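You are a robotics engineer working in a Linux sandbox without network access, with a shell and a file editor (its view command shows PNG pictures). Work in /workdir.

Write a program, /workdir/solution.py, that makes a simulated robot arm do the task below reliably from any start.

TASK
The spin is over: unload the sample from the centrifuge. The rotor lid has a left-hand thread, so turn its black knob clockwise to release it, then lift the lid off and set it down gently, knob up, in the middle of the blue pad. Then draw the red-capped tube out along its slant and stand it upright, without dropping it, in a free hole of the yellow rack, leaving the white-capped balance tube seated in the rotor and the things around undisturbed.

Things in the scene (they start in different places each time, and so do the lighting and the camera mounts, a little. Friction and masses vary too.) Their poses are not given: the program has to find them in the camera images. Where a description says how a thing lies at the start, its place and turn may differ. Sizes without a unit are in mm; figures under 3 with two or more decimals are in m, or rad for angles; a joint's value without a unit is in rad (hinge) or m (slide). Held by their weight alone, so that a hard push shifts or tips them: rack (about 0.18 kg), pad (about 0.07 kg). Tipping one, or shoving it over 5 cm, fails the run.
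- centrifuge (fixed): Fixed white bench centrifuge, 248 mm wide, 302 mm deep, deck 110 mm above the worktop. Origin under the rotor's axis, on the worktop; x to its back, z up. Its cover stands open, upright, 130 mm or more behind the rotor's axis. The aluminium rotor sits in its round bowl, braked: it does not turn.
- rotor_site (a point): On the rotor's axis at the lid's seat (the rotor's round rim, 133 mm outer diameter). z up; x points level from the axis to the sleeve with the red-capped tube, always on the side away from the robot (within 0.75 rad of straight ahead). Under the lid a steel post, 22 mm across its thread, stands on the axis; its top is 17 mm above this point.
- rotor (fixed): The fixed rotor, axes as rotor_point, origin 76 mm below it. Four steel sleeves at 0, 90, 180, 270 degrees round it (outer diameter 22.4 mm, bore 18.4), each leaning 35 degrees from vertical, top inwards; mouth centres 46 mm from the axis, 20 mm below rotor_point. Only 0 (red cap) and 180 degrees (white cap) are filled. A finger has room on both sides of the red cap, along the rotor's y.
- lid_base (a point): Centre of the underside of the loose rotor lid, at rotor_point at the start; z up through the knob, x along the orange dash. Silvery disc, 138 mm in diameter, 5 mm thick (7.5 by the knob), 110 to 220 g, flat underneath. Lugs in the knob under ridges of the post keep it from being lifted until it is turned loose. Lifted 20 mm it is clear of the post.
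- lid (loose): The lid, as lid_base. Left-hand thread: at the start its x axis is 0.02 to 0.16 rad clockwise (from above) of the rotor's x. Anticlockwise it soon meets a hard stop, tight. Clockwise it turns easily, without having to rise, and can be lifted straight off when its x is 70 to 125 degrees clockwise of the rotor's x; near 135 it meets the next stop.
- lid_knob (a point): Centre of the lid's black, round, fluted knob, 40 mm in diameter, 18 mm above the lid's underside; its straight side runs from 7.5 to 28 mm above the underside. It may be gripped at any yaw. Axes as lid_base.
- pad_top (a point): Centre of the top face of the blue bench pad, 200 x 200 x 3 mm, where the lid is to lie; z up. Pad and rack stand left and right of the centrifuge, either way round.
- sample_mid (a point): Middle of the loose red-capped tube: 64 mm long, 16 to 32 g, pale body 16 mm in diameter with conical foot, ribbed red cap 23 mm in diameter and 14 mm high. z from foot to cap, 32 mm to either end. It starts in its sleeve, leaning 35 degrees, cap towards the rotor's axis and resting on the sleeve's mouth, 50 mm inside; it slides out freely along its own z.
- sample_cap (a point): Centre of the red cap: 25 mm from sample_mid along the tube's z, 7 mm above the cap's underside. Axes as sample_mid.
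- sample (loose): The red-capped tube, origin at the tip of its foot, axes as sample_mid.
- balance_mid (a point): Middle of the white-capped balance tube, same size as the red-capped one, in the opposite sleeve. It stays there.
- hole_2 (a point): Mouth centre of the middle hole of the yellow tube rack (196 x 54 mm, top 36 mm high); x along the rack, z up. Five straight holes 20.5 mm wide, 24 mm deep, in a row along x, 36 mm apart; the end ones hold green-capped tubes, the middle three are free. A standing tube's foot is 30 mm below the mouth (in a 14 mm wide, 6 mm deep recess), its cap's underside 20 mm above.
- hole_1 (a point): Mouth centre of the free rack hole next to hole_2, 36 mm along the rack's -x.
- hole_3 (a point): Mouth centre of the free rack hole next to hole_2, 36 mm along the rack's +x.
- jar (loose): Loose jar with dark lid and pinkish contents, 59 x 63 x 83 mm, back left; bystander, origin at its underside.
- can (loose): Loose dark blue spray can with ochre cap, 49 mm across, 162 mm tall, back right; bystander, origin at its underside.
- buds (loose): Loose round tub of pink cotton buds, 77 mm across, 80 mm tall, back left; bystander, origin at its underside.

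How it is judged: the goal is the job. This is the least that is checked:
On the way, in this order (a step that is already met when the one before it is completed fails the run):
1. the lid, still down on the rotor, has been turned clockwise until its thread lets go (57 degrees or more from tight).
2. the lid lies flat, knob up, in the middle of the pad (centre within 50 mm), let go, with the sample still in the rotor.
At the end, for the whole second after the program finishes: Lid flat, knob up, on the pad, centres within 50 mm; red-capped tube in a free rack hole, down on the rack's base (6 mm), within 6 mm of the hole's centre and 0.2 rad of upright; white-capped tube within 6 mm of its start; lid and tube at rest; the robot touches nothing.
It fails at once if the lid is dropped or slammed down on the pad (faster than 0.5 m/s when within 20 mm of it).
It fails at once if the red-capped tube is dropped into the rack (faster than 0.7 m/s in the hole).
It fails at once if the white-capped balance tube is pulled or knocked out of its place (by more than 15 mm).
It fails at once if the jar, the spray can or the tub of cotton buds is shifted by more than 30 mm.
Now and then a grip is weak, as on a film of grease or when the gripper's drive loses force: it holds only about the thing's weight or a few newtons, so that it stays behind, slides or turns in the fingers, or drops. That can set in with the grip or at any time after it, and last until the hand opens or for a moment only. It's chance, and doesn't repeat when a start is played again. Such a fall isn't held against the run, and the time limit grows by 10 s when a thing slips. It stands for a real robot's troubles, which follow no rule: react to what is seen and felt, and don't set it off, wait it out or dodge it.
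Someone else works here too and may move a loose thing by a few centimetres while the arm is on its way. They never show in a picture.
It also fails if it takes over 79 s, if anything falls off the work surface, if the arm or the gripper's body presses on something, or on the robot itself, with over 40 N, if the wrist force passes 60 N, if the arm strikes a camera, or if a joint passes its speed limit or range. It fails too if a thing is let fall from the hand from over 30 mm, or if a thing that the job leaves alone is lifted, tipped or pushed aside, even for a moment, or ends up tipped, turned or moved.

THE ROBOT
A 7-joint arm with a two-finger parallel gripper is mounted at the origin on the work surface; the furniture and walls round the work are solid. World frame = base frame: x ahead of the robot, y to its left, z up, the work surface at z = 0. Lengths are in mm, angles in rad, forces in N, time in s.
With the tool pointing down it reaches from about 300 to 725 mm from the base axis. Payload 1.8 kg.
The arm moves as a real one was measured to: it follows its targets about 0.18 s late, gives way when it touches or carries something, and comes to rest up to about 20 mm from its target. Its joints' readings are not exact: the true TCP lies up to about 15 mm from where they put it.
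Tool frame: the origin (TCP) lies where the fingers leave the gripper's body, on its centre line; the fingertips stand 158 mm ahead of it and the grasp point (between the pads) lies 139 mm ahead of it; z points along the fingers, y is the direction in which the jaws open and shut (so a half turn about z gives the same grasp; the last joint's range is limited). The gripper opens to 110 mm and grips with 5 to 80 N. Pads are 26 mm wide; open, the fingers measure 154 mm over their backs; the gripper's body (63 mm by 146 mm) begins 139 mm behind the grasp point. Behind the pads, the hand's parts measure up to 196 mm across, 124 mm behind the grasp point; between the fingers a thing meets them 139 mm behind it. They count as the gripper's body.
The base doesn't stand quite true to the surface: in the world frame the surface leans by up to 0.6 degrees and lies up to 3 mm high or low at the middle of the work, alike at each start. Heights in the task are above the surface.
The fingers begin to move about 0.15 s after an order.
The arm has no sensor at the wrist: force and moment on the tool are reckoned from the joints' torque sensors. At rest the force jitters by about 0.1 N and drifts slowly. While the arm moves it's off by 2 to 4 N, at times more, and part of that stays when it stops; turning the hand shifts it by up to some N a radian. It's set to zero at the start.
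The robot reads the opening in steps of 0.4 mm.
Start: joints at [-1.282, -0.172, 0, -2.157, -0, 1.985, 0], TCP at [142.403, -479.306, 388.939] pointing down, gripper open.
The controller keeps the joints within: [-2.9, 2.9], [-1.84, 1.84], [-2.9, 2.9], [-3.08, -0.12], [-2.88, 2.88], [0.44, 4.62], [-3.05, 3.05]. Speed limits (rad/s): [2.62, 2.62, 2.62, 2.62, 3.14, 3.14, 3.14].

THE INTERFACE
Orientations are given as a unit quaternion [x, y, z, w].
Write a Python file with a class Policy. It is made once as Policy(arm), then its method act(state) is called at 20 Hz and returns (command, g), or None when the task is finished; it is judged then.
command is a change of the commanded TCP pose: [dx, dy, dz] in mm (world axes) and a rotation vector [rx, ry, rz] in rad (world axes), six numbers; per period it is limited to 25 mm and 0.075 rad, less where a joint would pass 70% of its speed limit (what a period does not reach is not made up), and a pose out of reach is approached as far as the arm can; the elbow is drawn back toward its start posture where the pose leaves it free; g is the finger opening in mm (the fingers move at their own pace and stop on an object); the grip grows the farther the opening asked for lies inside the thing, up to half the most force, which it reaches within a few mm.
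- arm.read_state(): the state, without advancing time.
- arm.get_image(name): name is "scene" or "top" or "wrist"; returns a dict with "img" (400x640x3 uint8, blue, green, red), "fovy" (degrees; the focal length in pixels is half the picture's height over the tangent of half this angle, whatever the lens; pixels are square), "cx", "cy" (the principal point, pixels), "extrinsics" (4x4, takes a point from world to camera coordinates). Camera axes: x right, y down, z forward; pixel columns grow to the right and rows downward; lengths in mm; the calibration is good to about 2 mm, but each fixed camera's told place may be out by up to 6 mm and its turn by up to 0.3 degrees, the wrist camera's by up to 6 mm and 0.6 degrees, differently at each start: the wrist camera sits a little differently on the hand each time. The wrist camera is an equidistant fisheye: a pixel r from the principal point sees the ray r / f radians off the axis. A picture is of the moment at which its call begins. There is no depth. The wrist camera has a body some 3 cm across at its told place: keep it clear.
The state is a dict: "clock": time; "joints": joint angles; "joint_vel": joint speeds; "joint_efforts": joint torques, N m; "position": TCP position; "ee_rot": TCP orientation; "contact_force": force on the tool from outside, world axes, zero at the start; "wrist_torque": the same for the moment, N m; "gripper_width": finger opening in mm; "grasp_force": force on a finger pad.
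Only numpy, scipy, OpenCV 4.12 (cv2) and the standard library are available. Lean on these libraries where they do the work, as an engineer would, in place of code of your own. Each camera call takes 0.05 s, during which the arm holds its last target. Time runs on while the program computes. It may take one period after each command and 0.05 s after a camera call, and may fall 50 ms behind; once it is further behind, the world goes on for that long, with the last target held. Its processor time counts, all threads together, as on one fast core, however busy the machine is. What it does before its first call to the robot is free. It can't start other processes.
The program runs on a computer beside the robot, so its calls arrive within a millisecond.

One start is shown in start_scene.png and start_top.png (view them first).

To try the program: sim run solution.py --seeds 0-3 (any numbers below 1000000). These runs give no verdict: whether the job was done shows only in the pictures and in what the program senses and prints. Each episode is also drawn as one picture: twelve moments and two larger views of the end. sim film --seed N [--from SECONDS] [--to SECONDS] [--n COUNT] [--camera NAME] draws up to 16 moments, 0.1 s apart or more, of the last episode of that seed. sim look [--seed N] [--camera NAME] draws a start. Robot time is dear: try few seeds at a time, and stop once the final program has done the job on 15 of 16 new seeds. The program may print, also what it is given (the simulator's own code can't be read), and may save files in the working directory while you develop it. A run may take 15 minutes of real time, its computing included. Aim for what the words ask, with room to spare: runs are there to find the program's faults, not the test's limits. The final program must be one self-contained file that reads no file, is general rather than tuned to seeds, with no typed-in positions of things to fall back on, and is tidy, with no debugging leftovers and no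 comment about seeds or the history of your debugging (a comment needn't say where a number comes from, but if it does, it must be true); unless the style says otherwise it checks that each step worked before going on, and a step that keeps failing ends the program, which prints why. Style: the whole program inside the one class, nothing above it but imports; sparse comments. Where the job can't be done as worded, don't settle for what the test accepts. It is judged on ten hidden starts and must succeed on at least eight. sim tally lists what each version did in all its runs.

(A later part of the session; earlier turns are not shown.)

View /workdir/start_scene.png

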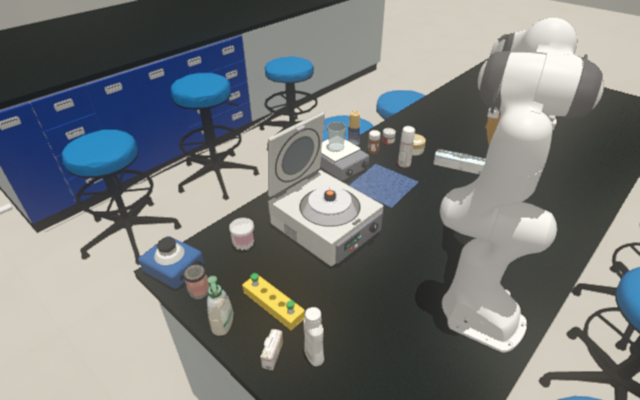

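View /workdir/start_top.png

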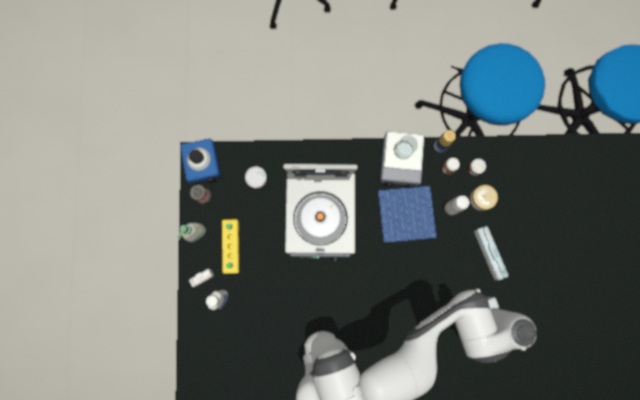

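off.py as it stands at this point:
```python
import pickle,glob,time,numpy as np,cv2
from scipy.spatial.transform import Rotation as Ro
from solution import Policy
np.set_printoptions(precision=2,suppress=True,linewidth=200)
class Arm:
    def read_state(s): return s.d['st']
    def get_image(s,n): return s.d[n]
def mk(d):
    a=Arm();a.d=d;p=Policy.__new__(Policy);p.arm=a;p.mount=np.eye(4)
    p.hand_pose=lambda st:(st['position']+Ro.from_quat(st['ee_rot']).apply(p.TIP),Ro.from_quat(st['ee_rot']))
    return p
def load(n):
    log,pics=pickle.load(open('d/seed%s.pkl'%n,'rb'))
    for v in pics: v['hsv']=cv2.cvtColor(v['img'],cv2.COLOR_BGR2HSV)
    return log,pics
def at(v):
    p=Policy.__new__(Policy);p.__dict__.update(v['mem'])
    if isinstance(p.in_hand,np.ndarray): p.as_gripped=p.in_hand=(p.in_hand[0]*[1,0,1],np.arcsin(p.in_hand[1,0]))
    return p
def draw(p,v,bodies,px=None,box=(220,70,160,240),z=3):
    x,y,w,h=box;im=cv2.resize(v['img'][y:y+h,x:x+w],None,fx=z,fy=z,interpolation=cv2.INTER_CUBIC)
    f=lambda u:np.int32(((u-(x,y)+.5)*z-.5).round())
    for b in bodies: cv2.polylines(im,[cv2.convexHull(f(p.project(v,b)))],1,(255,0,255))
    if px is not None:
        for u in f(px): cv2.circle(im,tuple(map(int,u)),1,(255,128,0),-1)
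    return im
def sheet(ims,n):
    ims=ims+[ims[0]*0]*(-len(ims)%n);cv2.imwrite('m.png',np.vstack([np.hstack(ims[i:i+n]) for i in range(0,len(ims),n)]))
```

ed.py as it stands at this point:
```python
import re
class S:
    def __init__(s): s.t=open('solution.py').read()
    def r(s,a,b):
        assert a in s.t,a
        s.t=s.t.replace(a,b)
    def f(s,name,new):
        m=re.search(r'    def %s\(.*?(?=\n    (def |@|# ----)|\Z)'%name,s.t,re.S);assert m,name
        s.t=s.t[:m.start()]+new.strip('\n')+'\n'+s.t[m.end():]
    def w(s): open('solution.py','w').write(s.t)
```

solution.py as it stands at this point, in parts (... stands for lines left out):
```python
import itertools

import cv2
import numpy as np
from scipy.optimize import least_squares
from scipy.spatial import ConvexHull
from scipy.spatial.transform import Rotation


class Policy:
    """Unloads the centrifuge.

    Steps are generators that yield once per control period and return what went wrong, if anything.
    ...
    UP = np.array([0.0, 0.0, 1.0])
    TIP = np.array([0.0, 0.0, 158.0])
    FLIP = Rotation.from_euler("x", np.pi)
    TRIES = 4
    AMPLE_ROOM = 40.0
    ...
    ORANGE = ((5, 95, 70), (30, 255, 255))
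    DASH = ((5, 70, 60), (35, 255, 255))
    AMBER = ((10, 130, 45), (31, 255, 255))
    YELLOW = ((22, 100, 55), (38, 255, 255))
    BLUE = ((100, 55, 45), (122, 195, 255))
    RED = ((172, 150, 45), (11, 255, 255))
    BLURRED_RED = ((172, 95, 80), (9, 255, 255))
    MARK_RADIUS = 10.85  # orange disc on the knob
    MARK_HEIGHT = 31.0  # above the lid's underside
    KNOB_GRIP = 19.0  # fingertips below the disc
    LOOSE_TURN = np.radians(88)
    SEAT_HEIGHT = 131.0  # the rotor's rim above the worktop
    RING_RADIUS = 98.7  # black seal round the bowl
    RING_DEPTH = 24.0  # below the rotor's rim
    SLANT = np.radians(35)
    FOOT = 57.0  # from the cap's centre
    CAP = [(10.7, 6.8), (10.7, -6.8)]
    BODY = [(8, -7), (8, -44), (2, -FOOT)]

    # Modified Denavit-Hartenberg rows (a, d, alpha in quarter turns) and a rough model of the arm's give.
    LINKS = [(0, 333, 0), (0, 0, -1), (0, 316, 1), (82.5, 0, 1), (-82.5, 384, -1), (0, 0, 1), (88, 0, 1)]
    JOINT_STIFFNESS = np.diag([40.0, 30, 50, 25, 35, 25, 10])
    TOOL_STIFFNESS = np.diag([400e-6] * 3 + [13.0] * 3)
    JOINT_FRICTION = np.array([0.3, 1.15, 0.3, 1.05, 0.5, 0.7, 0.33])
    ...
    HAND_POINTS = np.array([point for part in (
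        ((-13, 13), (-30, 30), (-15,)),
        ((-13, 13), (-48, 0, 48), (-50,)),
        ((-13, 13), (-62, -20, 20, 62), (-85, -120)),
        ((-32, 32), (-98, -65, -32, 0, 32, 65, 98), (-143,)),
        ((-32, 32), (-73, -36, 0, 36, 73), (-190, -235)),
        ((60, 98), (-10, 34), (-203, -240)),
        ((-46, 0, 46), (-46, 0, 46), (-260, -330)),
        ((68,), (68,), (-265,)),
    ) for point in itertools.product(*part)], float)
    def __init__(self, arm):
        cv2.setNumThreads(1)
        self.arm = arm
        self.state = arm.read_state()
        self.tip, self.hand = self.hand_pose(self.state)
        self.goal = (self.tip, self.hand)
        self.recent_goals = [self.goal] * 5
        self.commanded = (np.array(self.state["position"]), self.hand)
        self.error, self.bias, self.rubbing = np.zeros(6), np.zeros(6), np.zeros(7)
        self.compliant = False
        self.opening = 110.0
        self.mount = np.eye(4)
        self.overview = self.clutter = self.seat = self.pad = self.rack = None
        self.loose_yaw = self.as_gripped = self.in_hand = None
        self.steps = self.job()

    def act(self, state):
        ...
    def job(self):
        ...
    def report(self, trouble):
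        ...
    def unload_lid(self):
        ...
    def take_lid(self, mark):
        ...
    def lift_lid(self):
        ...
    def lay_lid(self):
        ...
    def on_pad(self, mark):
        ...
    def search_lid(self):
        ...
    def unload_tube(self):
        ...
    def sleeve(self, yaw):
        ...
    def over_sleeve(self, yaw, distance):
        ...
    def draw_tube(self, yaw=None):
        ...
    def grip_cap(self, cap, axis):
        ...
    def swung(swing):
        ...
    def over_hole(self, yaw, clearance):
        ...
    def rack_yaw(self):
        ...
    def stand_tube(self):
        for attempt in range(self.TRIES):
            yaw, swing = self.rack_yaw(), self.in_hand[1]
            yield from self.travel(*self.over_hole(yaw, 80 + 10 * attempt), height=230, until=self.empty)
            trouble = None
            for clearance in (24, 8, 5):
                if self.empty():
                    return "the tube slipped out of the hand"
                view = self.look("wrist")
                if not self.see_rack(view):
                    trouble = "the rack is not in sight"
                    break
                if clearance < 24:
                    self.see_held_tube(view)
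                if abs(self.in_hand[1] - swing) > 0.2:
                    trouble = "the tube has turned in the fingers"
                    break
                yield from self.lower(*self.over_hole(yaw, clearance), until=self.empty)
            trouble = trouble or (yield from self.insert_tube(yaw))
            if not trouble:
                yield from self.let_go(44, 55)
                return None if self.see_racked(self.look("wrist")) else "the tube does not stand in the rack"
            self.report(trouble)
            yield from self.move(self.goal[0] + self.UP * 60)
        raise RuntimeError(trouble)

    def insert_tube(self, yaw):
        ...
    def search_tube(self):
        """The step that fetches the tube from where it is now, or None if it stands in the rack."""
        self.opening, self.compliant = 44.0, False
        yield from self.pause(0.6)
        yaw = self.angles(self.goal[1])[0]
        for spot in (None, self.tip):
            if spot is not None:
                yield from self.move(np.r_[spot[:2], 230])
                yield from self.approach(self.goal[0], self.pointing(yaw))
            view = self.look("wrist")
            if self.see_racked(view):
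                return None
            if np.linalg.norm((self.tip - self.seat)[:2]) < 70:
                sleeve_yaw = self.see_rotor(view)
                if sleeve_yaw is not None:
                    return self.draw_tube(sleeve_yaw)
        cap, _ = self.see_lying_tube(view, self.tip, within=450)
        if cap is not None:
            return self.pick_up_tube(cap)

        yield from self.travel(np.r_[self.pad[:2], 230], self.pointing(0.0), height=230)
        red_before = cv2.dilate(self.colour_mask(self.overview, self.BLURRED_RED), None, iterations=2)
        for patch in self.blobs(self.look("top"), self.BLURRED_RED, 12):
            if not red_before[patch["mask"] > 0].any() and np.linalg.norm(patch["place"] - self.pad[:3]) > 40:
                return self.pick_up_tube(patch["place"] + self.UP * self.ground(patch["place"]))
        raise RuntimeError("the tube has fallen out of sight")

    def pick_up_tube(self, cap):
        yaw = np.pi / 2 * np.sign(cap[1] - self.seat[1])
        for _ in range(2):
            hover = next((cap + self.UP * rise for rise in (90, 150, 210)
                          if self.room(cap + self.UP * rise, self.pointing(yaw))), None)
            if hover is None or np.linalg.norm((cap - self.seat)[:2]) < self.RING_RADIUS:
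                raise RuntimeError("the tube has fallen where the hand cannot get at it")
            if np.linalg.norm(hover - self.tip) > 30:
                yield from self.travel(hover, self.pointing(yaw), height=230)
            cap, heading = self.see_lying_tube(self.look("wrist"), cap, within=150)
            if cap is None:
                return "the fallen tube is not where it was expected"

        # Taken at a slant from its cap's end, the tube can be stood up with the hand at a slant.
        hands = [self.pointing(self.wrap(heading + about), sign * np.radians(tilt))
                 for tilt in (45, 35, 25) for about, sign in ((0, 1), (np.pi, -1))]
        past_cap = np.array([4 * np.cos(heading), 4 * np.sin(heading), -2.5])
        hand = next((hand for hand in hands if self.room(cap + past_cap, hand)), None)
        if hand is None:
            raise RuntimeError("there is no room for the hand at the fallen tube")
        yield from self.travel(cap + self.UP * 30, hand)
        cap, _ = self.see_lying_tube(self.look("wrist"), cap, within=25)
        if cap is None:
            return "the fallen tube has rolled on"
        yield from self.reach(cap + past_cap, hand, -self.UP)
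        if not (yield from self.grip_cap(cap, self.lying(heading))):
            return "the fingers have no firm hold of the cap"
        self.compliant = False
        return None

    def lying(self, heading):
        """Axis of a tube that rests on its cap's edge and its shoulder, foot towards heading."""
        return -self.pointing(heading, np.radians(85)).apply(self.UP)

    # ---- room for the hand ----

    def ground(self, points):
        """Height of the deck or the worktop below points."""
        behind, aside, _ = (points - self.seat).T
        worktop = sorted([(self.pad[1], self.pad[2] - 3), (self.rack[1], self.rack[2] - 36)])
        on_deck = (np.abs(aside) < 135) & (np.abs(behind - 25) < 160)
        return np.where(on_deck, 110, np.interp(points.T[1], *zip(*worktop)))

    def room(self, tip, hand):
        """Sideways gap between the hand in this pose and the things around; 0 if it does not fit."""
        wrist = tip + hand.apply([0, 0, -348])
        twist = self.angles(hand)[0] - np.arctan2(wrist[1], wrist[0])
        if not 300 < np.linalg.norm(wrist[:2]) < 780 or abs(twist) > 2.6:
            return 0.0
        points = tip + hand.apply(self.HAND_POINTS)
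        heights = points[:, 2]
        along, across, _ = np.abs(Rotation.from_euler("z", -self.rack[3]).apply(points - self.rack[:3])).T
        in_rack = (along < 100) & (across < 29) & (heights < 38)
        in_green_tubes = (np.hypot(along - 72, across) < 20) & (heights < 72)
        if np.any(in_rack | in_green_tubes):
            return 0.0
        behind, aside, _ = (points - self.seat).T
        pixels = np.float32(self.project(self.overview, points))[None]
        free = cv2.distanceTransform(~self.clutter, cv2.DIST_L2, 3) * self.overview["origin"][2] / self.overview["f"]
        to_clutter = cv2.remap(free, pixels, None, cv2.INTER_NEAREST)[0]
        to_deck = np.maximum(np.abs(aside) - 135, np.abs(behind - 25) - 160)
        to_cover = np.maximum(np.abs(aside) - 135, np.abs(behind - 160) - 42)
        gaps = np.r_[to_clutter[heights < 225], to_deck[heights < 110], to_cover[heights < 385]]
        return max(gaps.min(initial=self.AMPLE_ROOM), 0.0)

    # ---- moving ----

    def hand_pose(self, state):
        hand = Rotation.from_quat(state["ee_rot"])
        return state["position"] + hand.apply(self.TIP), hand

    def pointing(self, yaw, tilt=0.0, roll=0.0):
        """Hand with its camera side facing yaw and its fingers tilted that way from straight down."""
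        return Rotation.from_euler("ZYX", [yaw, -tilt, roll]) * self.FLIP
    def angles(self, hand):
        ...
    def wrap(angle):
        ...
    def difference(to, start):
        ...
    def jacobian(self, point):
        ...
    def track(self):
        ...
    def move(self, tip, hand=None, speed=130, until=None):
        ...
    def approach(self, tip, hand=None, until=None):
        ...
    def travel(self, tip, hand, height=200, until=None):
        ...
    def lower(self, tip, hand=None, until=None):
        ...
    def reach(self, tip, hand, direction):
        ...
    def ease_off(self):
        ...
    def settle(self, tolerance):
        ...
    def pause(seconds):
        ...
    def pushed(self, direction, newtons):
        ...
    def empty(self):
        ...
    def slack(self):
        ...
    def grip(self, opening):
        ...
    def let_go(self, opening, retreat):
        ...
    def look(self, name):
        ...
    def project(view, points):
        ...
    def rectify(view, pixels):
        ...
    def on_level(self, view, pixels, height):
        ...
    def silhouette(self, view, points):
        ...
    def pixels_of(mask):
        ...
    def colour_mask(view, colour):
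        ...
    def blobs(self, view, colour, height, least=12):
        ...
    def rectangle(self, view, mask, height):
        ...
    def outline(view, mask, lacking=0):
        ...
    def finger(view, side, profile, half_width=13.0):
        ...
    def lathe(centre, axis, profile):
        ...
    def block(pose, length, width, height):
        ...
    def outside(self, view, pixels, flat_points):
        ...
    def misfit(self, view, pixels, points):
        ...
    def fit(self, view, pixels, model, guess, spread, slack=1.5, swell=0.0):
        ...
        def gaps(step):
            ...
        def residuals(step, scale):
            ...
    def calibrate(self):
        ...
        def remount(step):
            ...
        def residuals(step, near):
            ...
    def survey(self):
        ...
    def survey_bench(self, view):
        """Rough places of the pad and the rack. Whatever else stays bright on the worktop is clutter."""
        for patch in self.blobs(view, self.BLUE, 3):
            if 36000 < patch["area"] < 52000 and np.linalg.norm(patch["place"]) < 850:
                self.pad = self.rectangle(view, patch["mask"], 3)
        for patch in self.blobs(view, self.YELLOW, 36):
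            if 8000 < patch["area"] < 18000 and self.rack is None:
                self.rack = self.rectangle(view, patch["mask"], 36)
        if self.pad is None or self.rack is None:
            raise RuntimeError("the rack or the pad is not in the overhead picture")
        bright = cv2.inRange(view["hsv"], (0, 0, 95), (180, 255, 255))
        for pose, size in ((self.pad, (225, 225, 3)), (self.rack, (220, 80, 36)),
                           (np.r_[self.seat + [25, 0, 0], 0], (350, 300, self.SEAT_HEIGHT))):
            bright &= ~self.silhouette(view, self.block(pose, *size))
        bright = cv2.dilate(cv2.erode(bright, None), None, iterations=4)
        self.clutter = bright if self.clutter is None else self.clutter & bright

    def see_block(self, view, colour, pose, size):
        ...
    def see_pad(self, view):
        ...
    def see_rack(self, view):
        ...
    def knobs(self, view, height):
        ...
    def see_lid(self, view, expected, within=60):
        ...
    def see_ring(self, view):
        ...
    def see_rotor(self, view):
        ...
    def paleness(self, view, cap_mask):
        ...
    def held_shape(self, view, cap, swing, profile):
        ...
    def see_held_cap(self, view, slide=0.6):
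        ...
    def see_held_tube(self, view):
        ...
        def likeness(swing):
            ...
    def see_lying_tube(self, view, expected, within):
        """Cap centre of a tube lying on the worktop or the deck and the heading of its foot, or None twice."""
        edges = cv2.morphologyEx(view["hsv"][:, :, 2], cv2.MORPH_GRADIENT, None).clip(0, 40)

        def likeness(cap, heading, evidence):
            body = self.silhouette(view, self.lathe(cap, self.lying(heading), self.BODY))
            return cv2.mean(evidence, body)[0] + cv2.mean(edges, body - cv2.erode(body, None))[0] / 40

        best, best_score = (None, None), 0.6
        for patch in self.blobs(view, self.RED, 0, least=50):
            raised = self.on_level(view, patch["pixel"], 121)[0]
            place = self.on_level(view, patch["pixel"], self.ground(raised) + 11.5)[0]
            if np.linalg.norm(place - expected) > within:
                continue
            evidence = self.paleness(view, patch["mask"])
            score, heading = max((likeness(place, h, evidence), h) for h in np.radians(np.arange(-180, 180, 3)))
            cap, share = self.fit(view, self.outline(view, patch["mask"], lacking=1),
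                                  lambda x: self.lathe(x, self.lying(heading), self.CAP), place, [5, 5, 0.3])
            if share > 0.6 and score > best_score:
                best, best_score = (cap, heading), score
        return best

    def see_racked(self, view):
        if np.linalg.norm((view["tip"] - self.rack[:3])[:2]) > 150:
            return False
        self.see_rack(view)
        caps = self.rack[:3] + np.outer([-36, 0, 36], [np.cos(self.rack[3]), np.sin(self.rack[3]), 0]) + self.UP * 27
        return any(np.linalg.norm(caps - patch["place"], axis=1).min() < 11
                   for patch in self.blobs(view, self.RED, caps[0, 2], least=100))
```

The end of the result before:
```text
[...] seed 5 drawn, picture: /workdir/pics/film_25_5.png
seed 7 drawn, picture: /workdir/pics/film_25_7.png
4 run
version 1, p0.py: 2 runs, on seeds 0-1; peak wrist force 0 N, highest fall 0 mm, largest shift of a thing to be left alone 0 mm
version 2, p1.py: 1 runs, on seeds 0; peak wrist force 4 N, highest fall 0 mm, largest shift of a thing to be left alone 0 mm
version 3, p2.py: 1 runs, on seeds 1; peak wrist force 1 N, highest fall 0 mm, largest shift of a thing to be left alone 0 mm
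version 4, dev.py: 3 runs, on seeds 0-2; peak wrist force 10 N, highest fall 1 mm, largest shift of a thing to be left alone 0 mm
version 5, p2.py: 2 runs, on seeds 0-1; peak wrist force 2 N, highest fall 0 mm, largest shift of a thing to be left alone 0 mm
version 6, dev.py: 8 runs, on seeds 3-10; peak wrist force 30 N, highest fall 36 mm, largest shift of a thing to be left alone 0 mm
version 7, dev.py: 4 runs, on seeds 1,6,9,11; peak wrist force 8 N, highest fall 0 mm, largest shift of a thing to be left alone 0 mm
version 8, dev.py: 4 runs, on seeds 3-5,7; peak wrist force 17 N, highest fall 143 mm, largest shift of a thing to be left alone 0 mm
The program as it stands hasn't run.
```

```bash
cd /workdir; cat > t9.py <<'E'
from off import *
import sys
ims=[]
for n in sys.argv[1:]:
    log,pics=load(n)
    for v in [v for v in pics if v['tag'][:8] in('search_t','pick_up_')][-3:]:
        p=at(v);p.overview=pics[1];im=v['img'].copy();t0=time.process_time()
        c,h=p.see_lying_tube(v,v['tip'],450) if v['cam']=='wrist' else (None,None);print(n,v['t'],v['tag'],c,h,time.process_time()-t0)
        if c is not None:
            cv2.polylines(im,[cv2.convexHull(np.int32(p.project(v,p.lathe(c,p.lying(h),p.BODY)).round()))],1,(255,0,255));print('   rel seat',c-p.seat,'rack',c-p.rack[:3])
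        ims.append(im)
sheet(ims,3)
E
python3 t9.py 3 4 7
```

View /workdir/m.png

```text
3 38.75 search_tube:341 [ 508.54 -348.07    7.79] 2.1467549799530254 0.24244459299999988
   rel seat [  62.02 -409.12 -124.96] rack [ -2.49  57.5  -24.36]
3 40.3583 pick_up_tube:368 [ 510.61 -344.45    7.5 ] 2.1467549799530254 0.13848366200000006
   rel seat [  64.09 -405.5  -125.24] rack [ -1.42  61.12 -24.27]
3 40.3583 pick_up_tube:368 [ 510.63 -344.52    7.52] 2.1467549799530254 0.1987074929999999
   rel seat [  64.11 -405.57 -125.23] rack [ -1.4   61.05 -24.26]
4 47.25 search_tube:341 [391.28 428.16  10.73] -2.199114857512855 0.12162469399999987
   rel seat [ -69.19  488.64 -122.06] rack [-11.6  131.29 -24.51]
4 52.35 pick_up_tube:368 [391.65 427.58   9.74] -2.199114857512855 0.11062659800000008
   rel seat [ -68.82  488.06 -123.05] rack [-13.09 131.96 -24.51]
4 52.35 pick_up_tube:368 [391.63 427.6    9.74] -2.199114857512855 0.10606472
   rel seat [ -68.84  488.08 -123.05] rack [-13.11 131.99 -24.51]
7 49.15 search_tube:341 [357.38 300.51  11.8 ] -1.0995574287564276 0.10745989499999986
   rel seat [-129.88  237.   -121.17] rack [ -6.35   4.44 -24.46]
7 50.6 pick_up_tube:368 [352.8  301.81  11.  ] -1.0995574287564276 0.10234221300000002
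   rel seat [-134.46  238.29 -121.96] rack [-14.22   8.38 -24.4 ]
7 50.6 pick_up_tube:368 [353.89 302.32  10.99] -1.0995574287564276 0.13199761200000015
   rel seat [-133.37  238.8  -121.98] rack [-13.12   8.89 -24.42]
```

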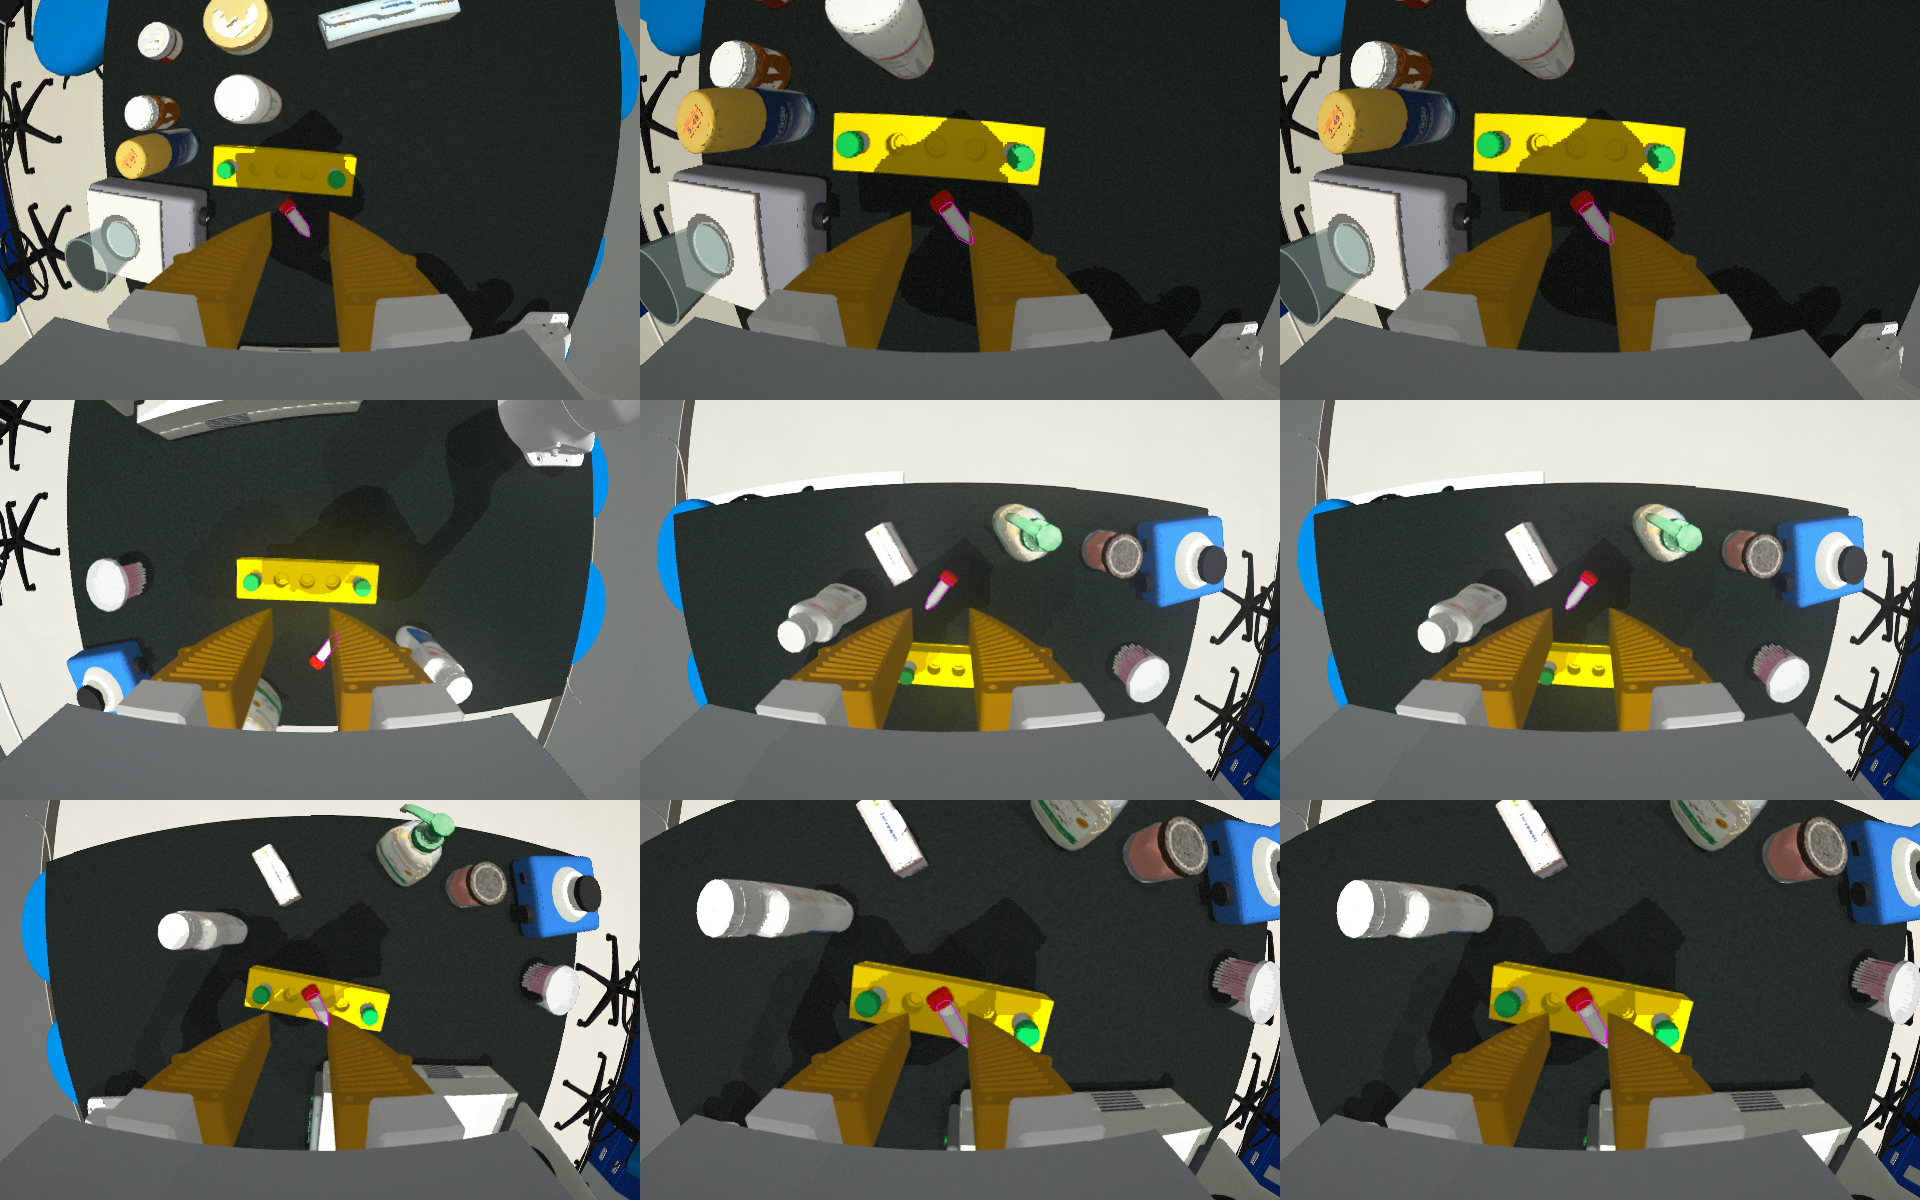

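```bash
cd /workdir; python3 - <<'E'
from ed import *
s=S()
s.f("rack_yaw",'''
    def room_at_rack(self, swing):
        """Room for the hand and its yaw: side-on to the centrifuge, unless another way has more room."""
        yaws = np.sign(self.rack[1] - self.seat[1]) * np.radians([90, -90, 60, -60, 120, -120, 150, 30, -30, 0])
        rooms = [self.room(self.rack[:3] + self.UP * 23, self.pointing(yaw, swing)) for yaw in yaws]
        return max(rooms), yaws[np.argmax(rooms)]
''')
s.r("""            yaw, swing = self.rack_yaw(), self.in_hand[1]
""","""            swing = self.in_hand[1]
            room, yaw = self.room_at_rack(swing)
            if not room and abs(swing) > 0.3:
                raise RuntimeError("there is no room for the hand to stand the tube up")
""")
s.f("pick_up_tube",'''
    def pick_up_tube(self, cap):
        """Takes a fallen tube at a slant from its cap's end, first moving it if it lies in a tight place."""
        hovers = [(cap + self.UP * rise, self.pointing(yaw))
                  for rise in (90, 150, 210) for yaw in (self.angles(self.goal[1])[0], 0.0)]
        hover = next((pose for pose in hovers if self.room(*pose)), None)
        if hover is None or np.linalg.norm((cap - self.seat)[:2]) < self.RING_RADIUS:
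            raise RuntimeError("the tube has fallen where the hand cannot get at it")
        yield from self.travel(*hover, height=230)
        cap, heading = self.see_lying_tube(self.look("wrist"), cap, within=150)
        if cap is None:
            return "the fallen tube is not where it was expected"
        hand = self.slanted_grip(cap, heading)
        if hand is not None:
            return (yield from self.take_lying_tube(cap, heading, hand))

        hand = max((hand for hand, _ in self.grips(heading, (0, 20, -20, -35))), key=lambda hand: self.room(cap, hand))
        if not self.room(cap, hand):
            raise RuntimeError("there is no room for the hand at the fallen tube")
        spot, turn = self.clear_spot(heading, hand)
        trouble = yield from self.take_lying_tube(cap, heading, hand)
        if trouble:
            return trouble
        heading, hand = heading + turn, Rotation.from_euler("z", turn) * hand
        tip = spot - hand.apply(self.in_hand[0])
        yield from self.travel(tip + self.UP * 14, hand, until=self.empty)
        if self.empty():
            return "the tube slipped out of the hand"
        yield from self.move(tip - self.UP * 14, speed=24, until=self.pushed(self.UP, 5))
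        yield from self.ease_off()
        yield from self.let_go(44, 30)
        return (yield from self.take_lying_tube(spot, heading, self.slanted_grip(spot, heading)))

    def take_lying_tube(self, cap, heading, hand):
        yield from self.move(np.r_[cap[:2], self.goal[0][2]], hand)
        yield from self.approach(cap + self.UP * 30, hand)
        cap, seen = self.see_lying_tube(self.look("wrist"), cap, within=25)
        if cap is None or abs(self.wrap(seen - heading)) > 0.35:
            return "the fallen tube has rolled on"
        yield from self.reach(cap + hand.apply([0, 0, 4]), hand, -self.UP)
        if not (yield from self.grip_cap(cap, self.lying(heading))):
            return "the fingers have no firm hold of the cap"
        self.compliant = False
        yield from self.move(self.goal[0] + self.UP * 70)
        return None

    def grips(self, heading, tilts):
        """Hands that straddle a lying tube, camera towards its foot or its cap, and the swing each gives."""
        return [(self.pointing(self.wrap(heading + about), sign * tilt), sign * (tilt - self.LYING))
                for tilt in np.radians(tilts) for about, sign in ((0, 1), (np.pi, -1))]

    def slanted_grip(self, cap, heading, gap=0.0):
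        return next((hand for hand, swing in self.grips(heading, (45, 35))
                     if self.room(cap, hand) > gap and self.room_at_rack(swing)[0]), None)

    def clear_spot(self, heading, hand):
        """A bare place on the worktop near the rack, and a turn that leaves the tube there fit for a slanted grip."""
        spots = [np.array([radius * np.cos(angle), radius * np.sin(angle), 0])
                 for radius in (350, 420, 490) for angle in np.linspace(-1.4, 1.4, 21)]
        for spot in sorted(spots, key=lambda spot: np.linalg.norm(spot - self.rack[:3])):
            spot[2] = self.ground(spot) + 11.5
            if min(*self.gaps(spot[None]), np.linalg.norm(spot - self.pad[:3]) - 120) < 70:
                continue
            for turn in sorted(np.radians(np.arange(-180, 180, 30)), key=abs):
                if (self.room(spot, Rotation.from_euler("z", turn) * hand) > 15
                        and self.slanted_grip(spot, heading + turn, gap=15) is not None):
                    return spot, turn
        raise RuntimeError("there is no clear place in which to regrip the fallen tube")
''')
s.r("self.pointing(heading, np.radians(85))","self.pointing(heading, self.LYING)")
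s.r("    FOOT = 57.0","    LYING = np.radians(85)  # lean of a tube that rests on its cap's edge and its shoulder\n    FOOT = 57.0")
s.r('''        """Axis of a tube that rests on its cap's edge and its shoulder, foot towards heading."""''','''        """Axis of a lying tube whose foot points towards heading."""''')
s.f("ground",'''
    def gaps(self, points):
        """Sideways distances from points to the clutter, the deck, the open cover and the rack."""
        behind, aside, _ = (points - self.seat).T
        along, across, _ = Rotation.from_euler("z", -self.rack[3]).apply(points - self.rack[:3]).T
        pixels = np.float32(self.project(self.overview, points))[None]
        return (cv2.remap(self.clutter_gap, pixels, None, cv2.INTER_NEAREST)[0],
                np.maximum(np.abs(aside) - 135, np.abs(behind - 25) - 160),
                np.maximum(np.abs(aside) - 135, np.abs(behind - 160) - 42),
                np.maximum(np.abs(along) - 100, np.abs(across) - 29))

    def ground(self, point):
        """Height of the deck, the rack or the worktop below a point."""
        _, to_deck, _, to_rack = self.gaps(point)
        worktop = sorted([(self.pad[1], self.pad[2] - 3), (self.rack[1], self.rack[2] - 36)])
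        return 110 if to_deck < 0 else self.rack[2] if to_rack < 0 else np.interp(point[1], *zip(*worktop))

    def holes(self, offsets):
        return self.rack[:3] + np.outer(offsets, [np.cos(self.rack[3]), np.sin(self.rack[3]), 0])
''')
a=s.t.index("        heights = points[:, 2]");b=s.t.index("        return max(gaps.min(")
s.t=s.t[:a]+'''        heights = points[:, 2]
        to_clutter, to_deck, to_cover, to_rack = self.gaps(points)
        to_green_caps = cdist(points[:, :2], self.holes([-72, 72])[:, :2]).min(axis=1)
        if np.any(to_rack[heights < 38] < 0) or np.any(to_green_caps[heights < 72] < 20):
            return 0.0
        gaps = np.r_[to_clutter[heights < 225], to_deck[heights < 110], to_cover[heights < 385]]
'''+s.t[b:]
s.r("from scipy.spatial.transform","from scipy.spatial.distance import cdist\nfrom scipy.spatial.transform")
s.r("self.clutter & bright\n","""self.clutter & bright
        self.clutter_gap = cv2.distanceTransform(~self.clutter, cv2.DIST_L2, 3) * view["origin"][2] / view["f"]
""")
s.r("self.overview = self.clutter = ","self.overview = self.clutter = self.clutter_gap = ")
s.r("""            raised = self.on_level(view, patch["pixel"], 121)[0]
            place = self.on_level(view, patch["pixel"], self.ground(raised) + 11.5)[0]
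""","""            for level in (110, self.rack[2], 0):
                ground = self.ground(self.on_level(view, patch["pixel"], level + 11.5)[0])
                if abs(ground - level) < 15:
                    break
            place = self.on_level(view, patch["pixel"], min(ground, level + 3) + 11.5)[0]
""")
s.f("see_racked",'''
    def see_racked(self, view):
        if np.linalg.norm((view["tip"] - self.rack[:3])[:2]) > 150:
            return False
        self.see_rack(view)
        caps = self.holes([-36, 0, 36]) + self.UP * 27
        over_hole = any(np.linalg.norm(caps - patch["place"], axis=1).min() < 11
                        for patch in self.blobs(view, self.RED, caps[0, 2], least=100))
        return over_hole and self.see_lying_tube(view, caps[1], within=70)[0] is None
''')
s.r("            if share > 0.6 and score > best_score:","            #DBG\n            if share > 0.6 and score > best_score:")
open('sol_dbg.py','w').write(s.t.replace("#DBG","print('      score',round(score,2),round(share,2))"))
s.r("            #DBG\n","")
s.w()
E
cat > t10.py <<'E'
import off,sol_dbg,sys
off.Policy=sol_dbg.Policy
from off import *
for n in sys.argv[1:]:
    log,pics=load(n);print(n)
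    for v in [v for v in pics if v['cam']=='wrist' and v['tag'][:8] in('search_t','pick_up_','take_lyi')]+[pics[-2]]:
        p=at(v);p.overview=pics[1];p.clutter_gap=cv2.distanceTransform(~p.clutter, cv2.DIST_L2, 3)*3.8
        c,h=p.see_lying_tube(v,v['tip'],450);print(' ',v['t'],v['tag'],c,h)
    print('  racked',p.see_racked(v))
    if c is not None:
        t0=time.process_time();G=p.grips(h,(45,35,0,20,-20,-35));r=[round(p.room(c,g)) for g,_ in G];print(r,p.slanted_grip(c,h),p.room_at_rack(-.7),p.room_at_rack(.7),p.room_at_rack(-.1))
        sp,t=p.clear_spot(h,G[4+np.argmax(r[4:])][0]);print(sp,t,p.angles(G[4+np.argmax(r[4:])][0]),p.angles(p.slanted_grip(sp,h+t)),time.process_time()-t0)
E
python3 t10.py 3 4 7 1 5 6 9 11
```

```text
3
      score 1.11 0.29
      score 1.27 1.0
  37.7 search_tube:341 [ 505.53 -350.43   11.53] 2.1467549799530254
      score 1.16 0.55
      score 1.27 1.0
  38.75 search_tube:341 [ 508.52 -348.12    7.97] 2.1467549799530254
      score 0.99 0.28
      score 1.07 1.0
  40.3583 pick_up_tube:368 [ 510.6  -344.49    7.68] 2.1467549799530254
      score 1.1 0.26
      score 1.05 1.0
  40.3583 pick_up_tube:368 [ 510.62 -344.57    7.7 ] 2.1467549799530254
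      score 1.1 0.24
      score 1.03 1.0
  40.3583 act:921 [ 510.64 -344.55    7.7 ] 2.199114857512855
  racked False
[0, 0, 0, 0, 0, 0, 0, 0, 0, 33, 0, 40] None (np.float64(33.27470016479492), np.float64(2.0943951023931953)) (np.float64(33.27470016479492), np.float64(-1.0471975511965976)) (np.float64(0.0), np.float64(-1.5707963267948966))
[ 415.16 -260.28   10.41] -1.0471975511965976 [-0.94  0.61 -0.  ] [ 1.15  0.79 -0.  ] 0.020259278000000158
4
      score 1.24 0.57
  45.7 search_tube:341 None None
      score 1.04 0.78
  47.25 search_tube:341 [391.28 428.16  10.73] -2.199114857512855
      score 1.38 1.0
  52.35 pick_up_tube:368 [391.65 427.58   9.74] -2.199114857512855
      score 1.38 1.0
  52.35 pick_up_tube:368 [391.63 427.6    9.74] -2.199114857512855
      score 1.39 1.0
  52.35 act:921 [391.59 427.77   9.75] -2.199114857512855
  racked False
[0, 0, 0, 0, 0, 0, 0, 0, 0, 0, 0, 0] None (np.float64(40.0), np.float64(-1.5707963267948966)) (np.float64(40.0), np.float64(1.5707963267948966)) (np.float64(40.0), np.float64(-1.5707963267948966))
[383.5  171.26   4.67] 0.5235987755982988 [-2.2  0.  -0. ] [-1.68  0.61  0.  ] 0.012136287000000134
7
      score 1.25 0.79
  40.95 search_tube:341 [356.54 307.95  47.48] -1.0471975511965976
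      score 1.18 0.82
  41.8 search_tube:341 [356.58 309.73  44.04] -1.0471975511965976
      score 0.86 1.0
  46.9 pick_up_tube:368 [354.62 309.38  42.54] -1.0471975511965976
      score 0.88 1.0
  46.9 pick_up_tube:368 [354.65 309.34  42.54] -1.0471975511965976
      score 0.88 1.0
  47.6 search_tube:341 [354.66 309.38  42.55] -1.0471975511965976
      score 1.0 1.0
  49.15 search_tube:341 [358.14 308.46  47.73] -1.0471975511965976
      score 0.97 1.0
  50.6 pick_up_tube:368 [354.83 310.73  46.88] -1.0471975511965976
      score 0.96 1.0
  50.6 pick_up_tube:368 [354.79 310.59  46.88] -1.0471975511965976
      score 0.97 1.0
  50.6 act:921 [354.8  310.63  46.89] -1.0471975511965976
  racked False
[0, 0, 0, 0, 40, 40, 0, 0, 40, 40, 30, 30] None (np.float64(40.0), np.float64(-1.5707963267948966)) (np.float64(40.0), np.float64(1.5707963267948966)) (np.float64(40.0), np.float64(-1.0471975511965976))
[ 319.58 -142.72    8.57] 2.0943951023931953 [-1.05 -0.   -0.  ] [1.05 0.79 0.  ] 0.040497238999999574
1
      score 1.07 0.52
  27.5 search_tube:333 None None
      score 0.38 0.2
  42.5 act:896 None None
      score 0.38 0.2
  racked True
5
      score 1.0 0.52
  21.7 search_tube:341 None None
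      score 0.42 0.42
  36.45 act:921 None None
      score 0.42 0.39
  racked True
6
      score 0.49 0.7
  38.85 act:896 None None
      score 0.49 0.7
  racked True
9
      score 0.52 0.56
  38.2 act:896 None None
      score 0.52 0.56
  racked True
11
      score 0.57 0.32
  38.2 act:896 None None
      score 0.57 0.41
  racked True
```

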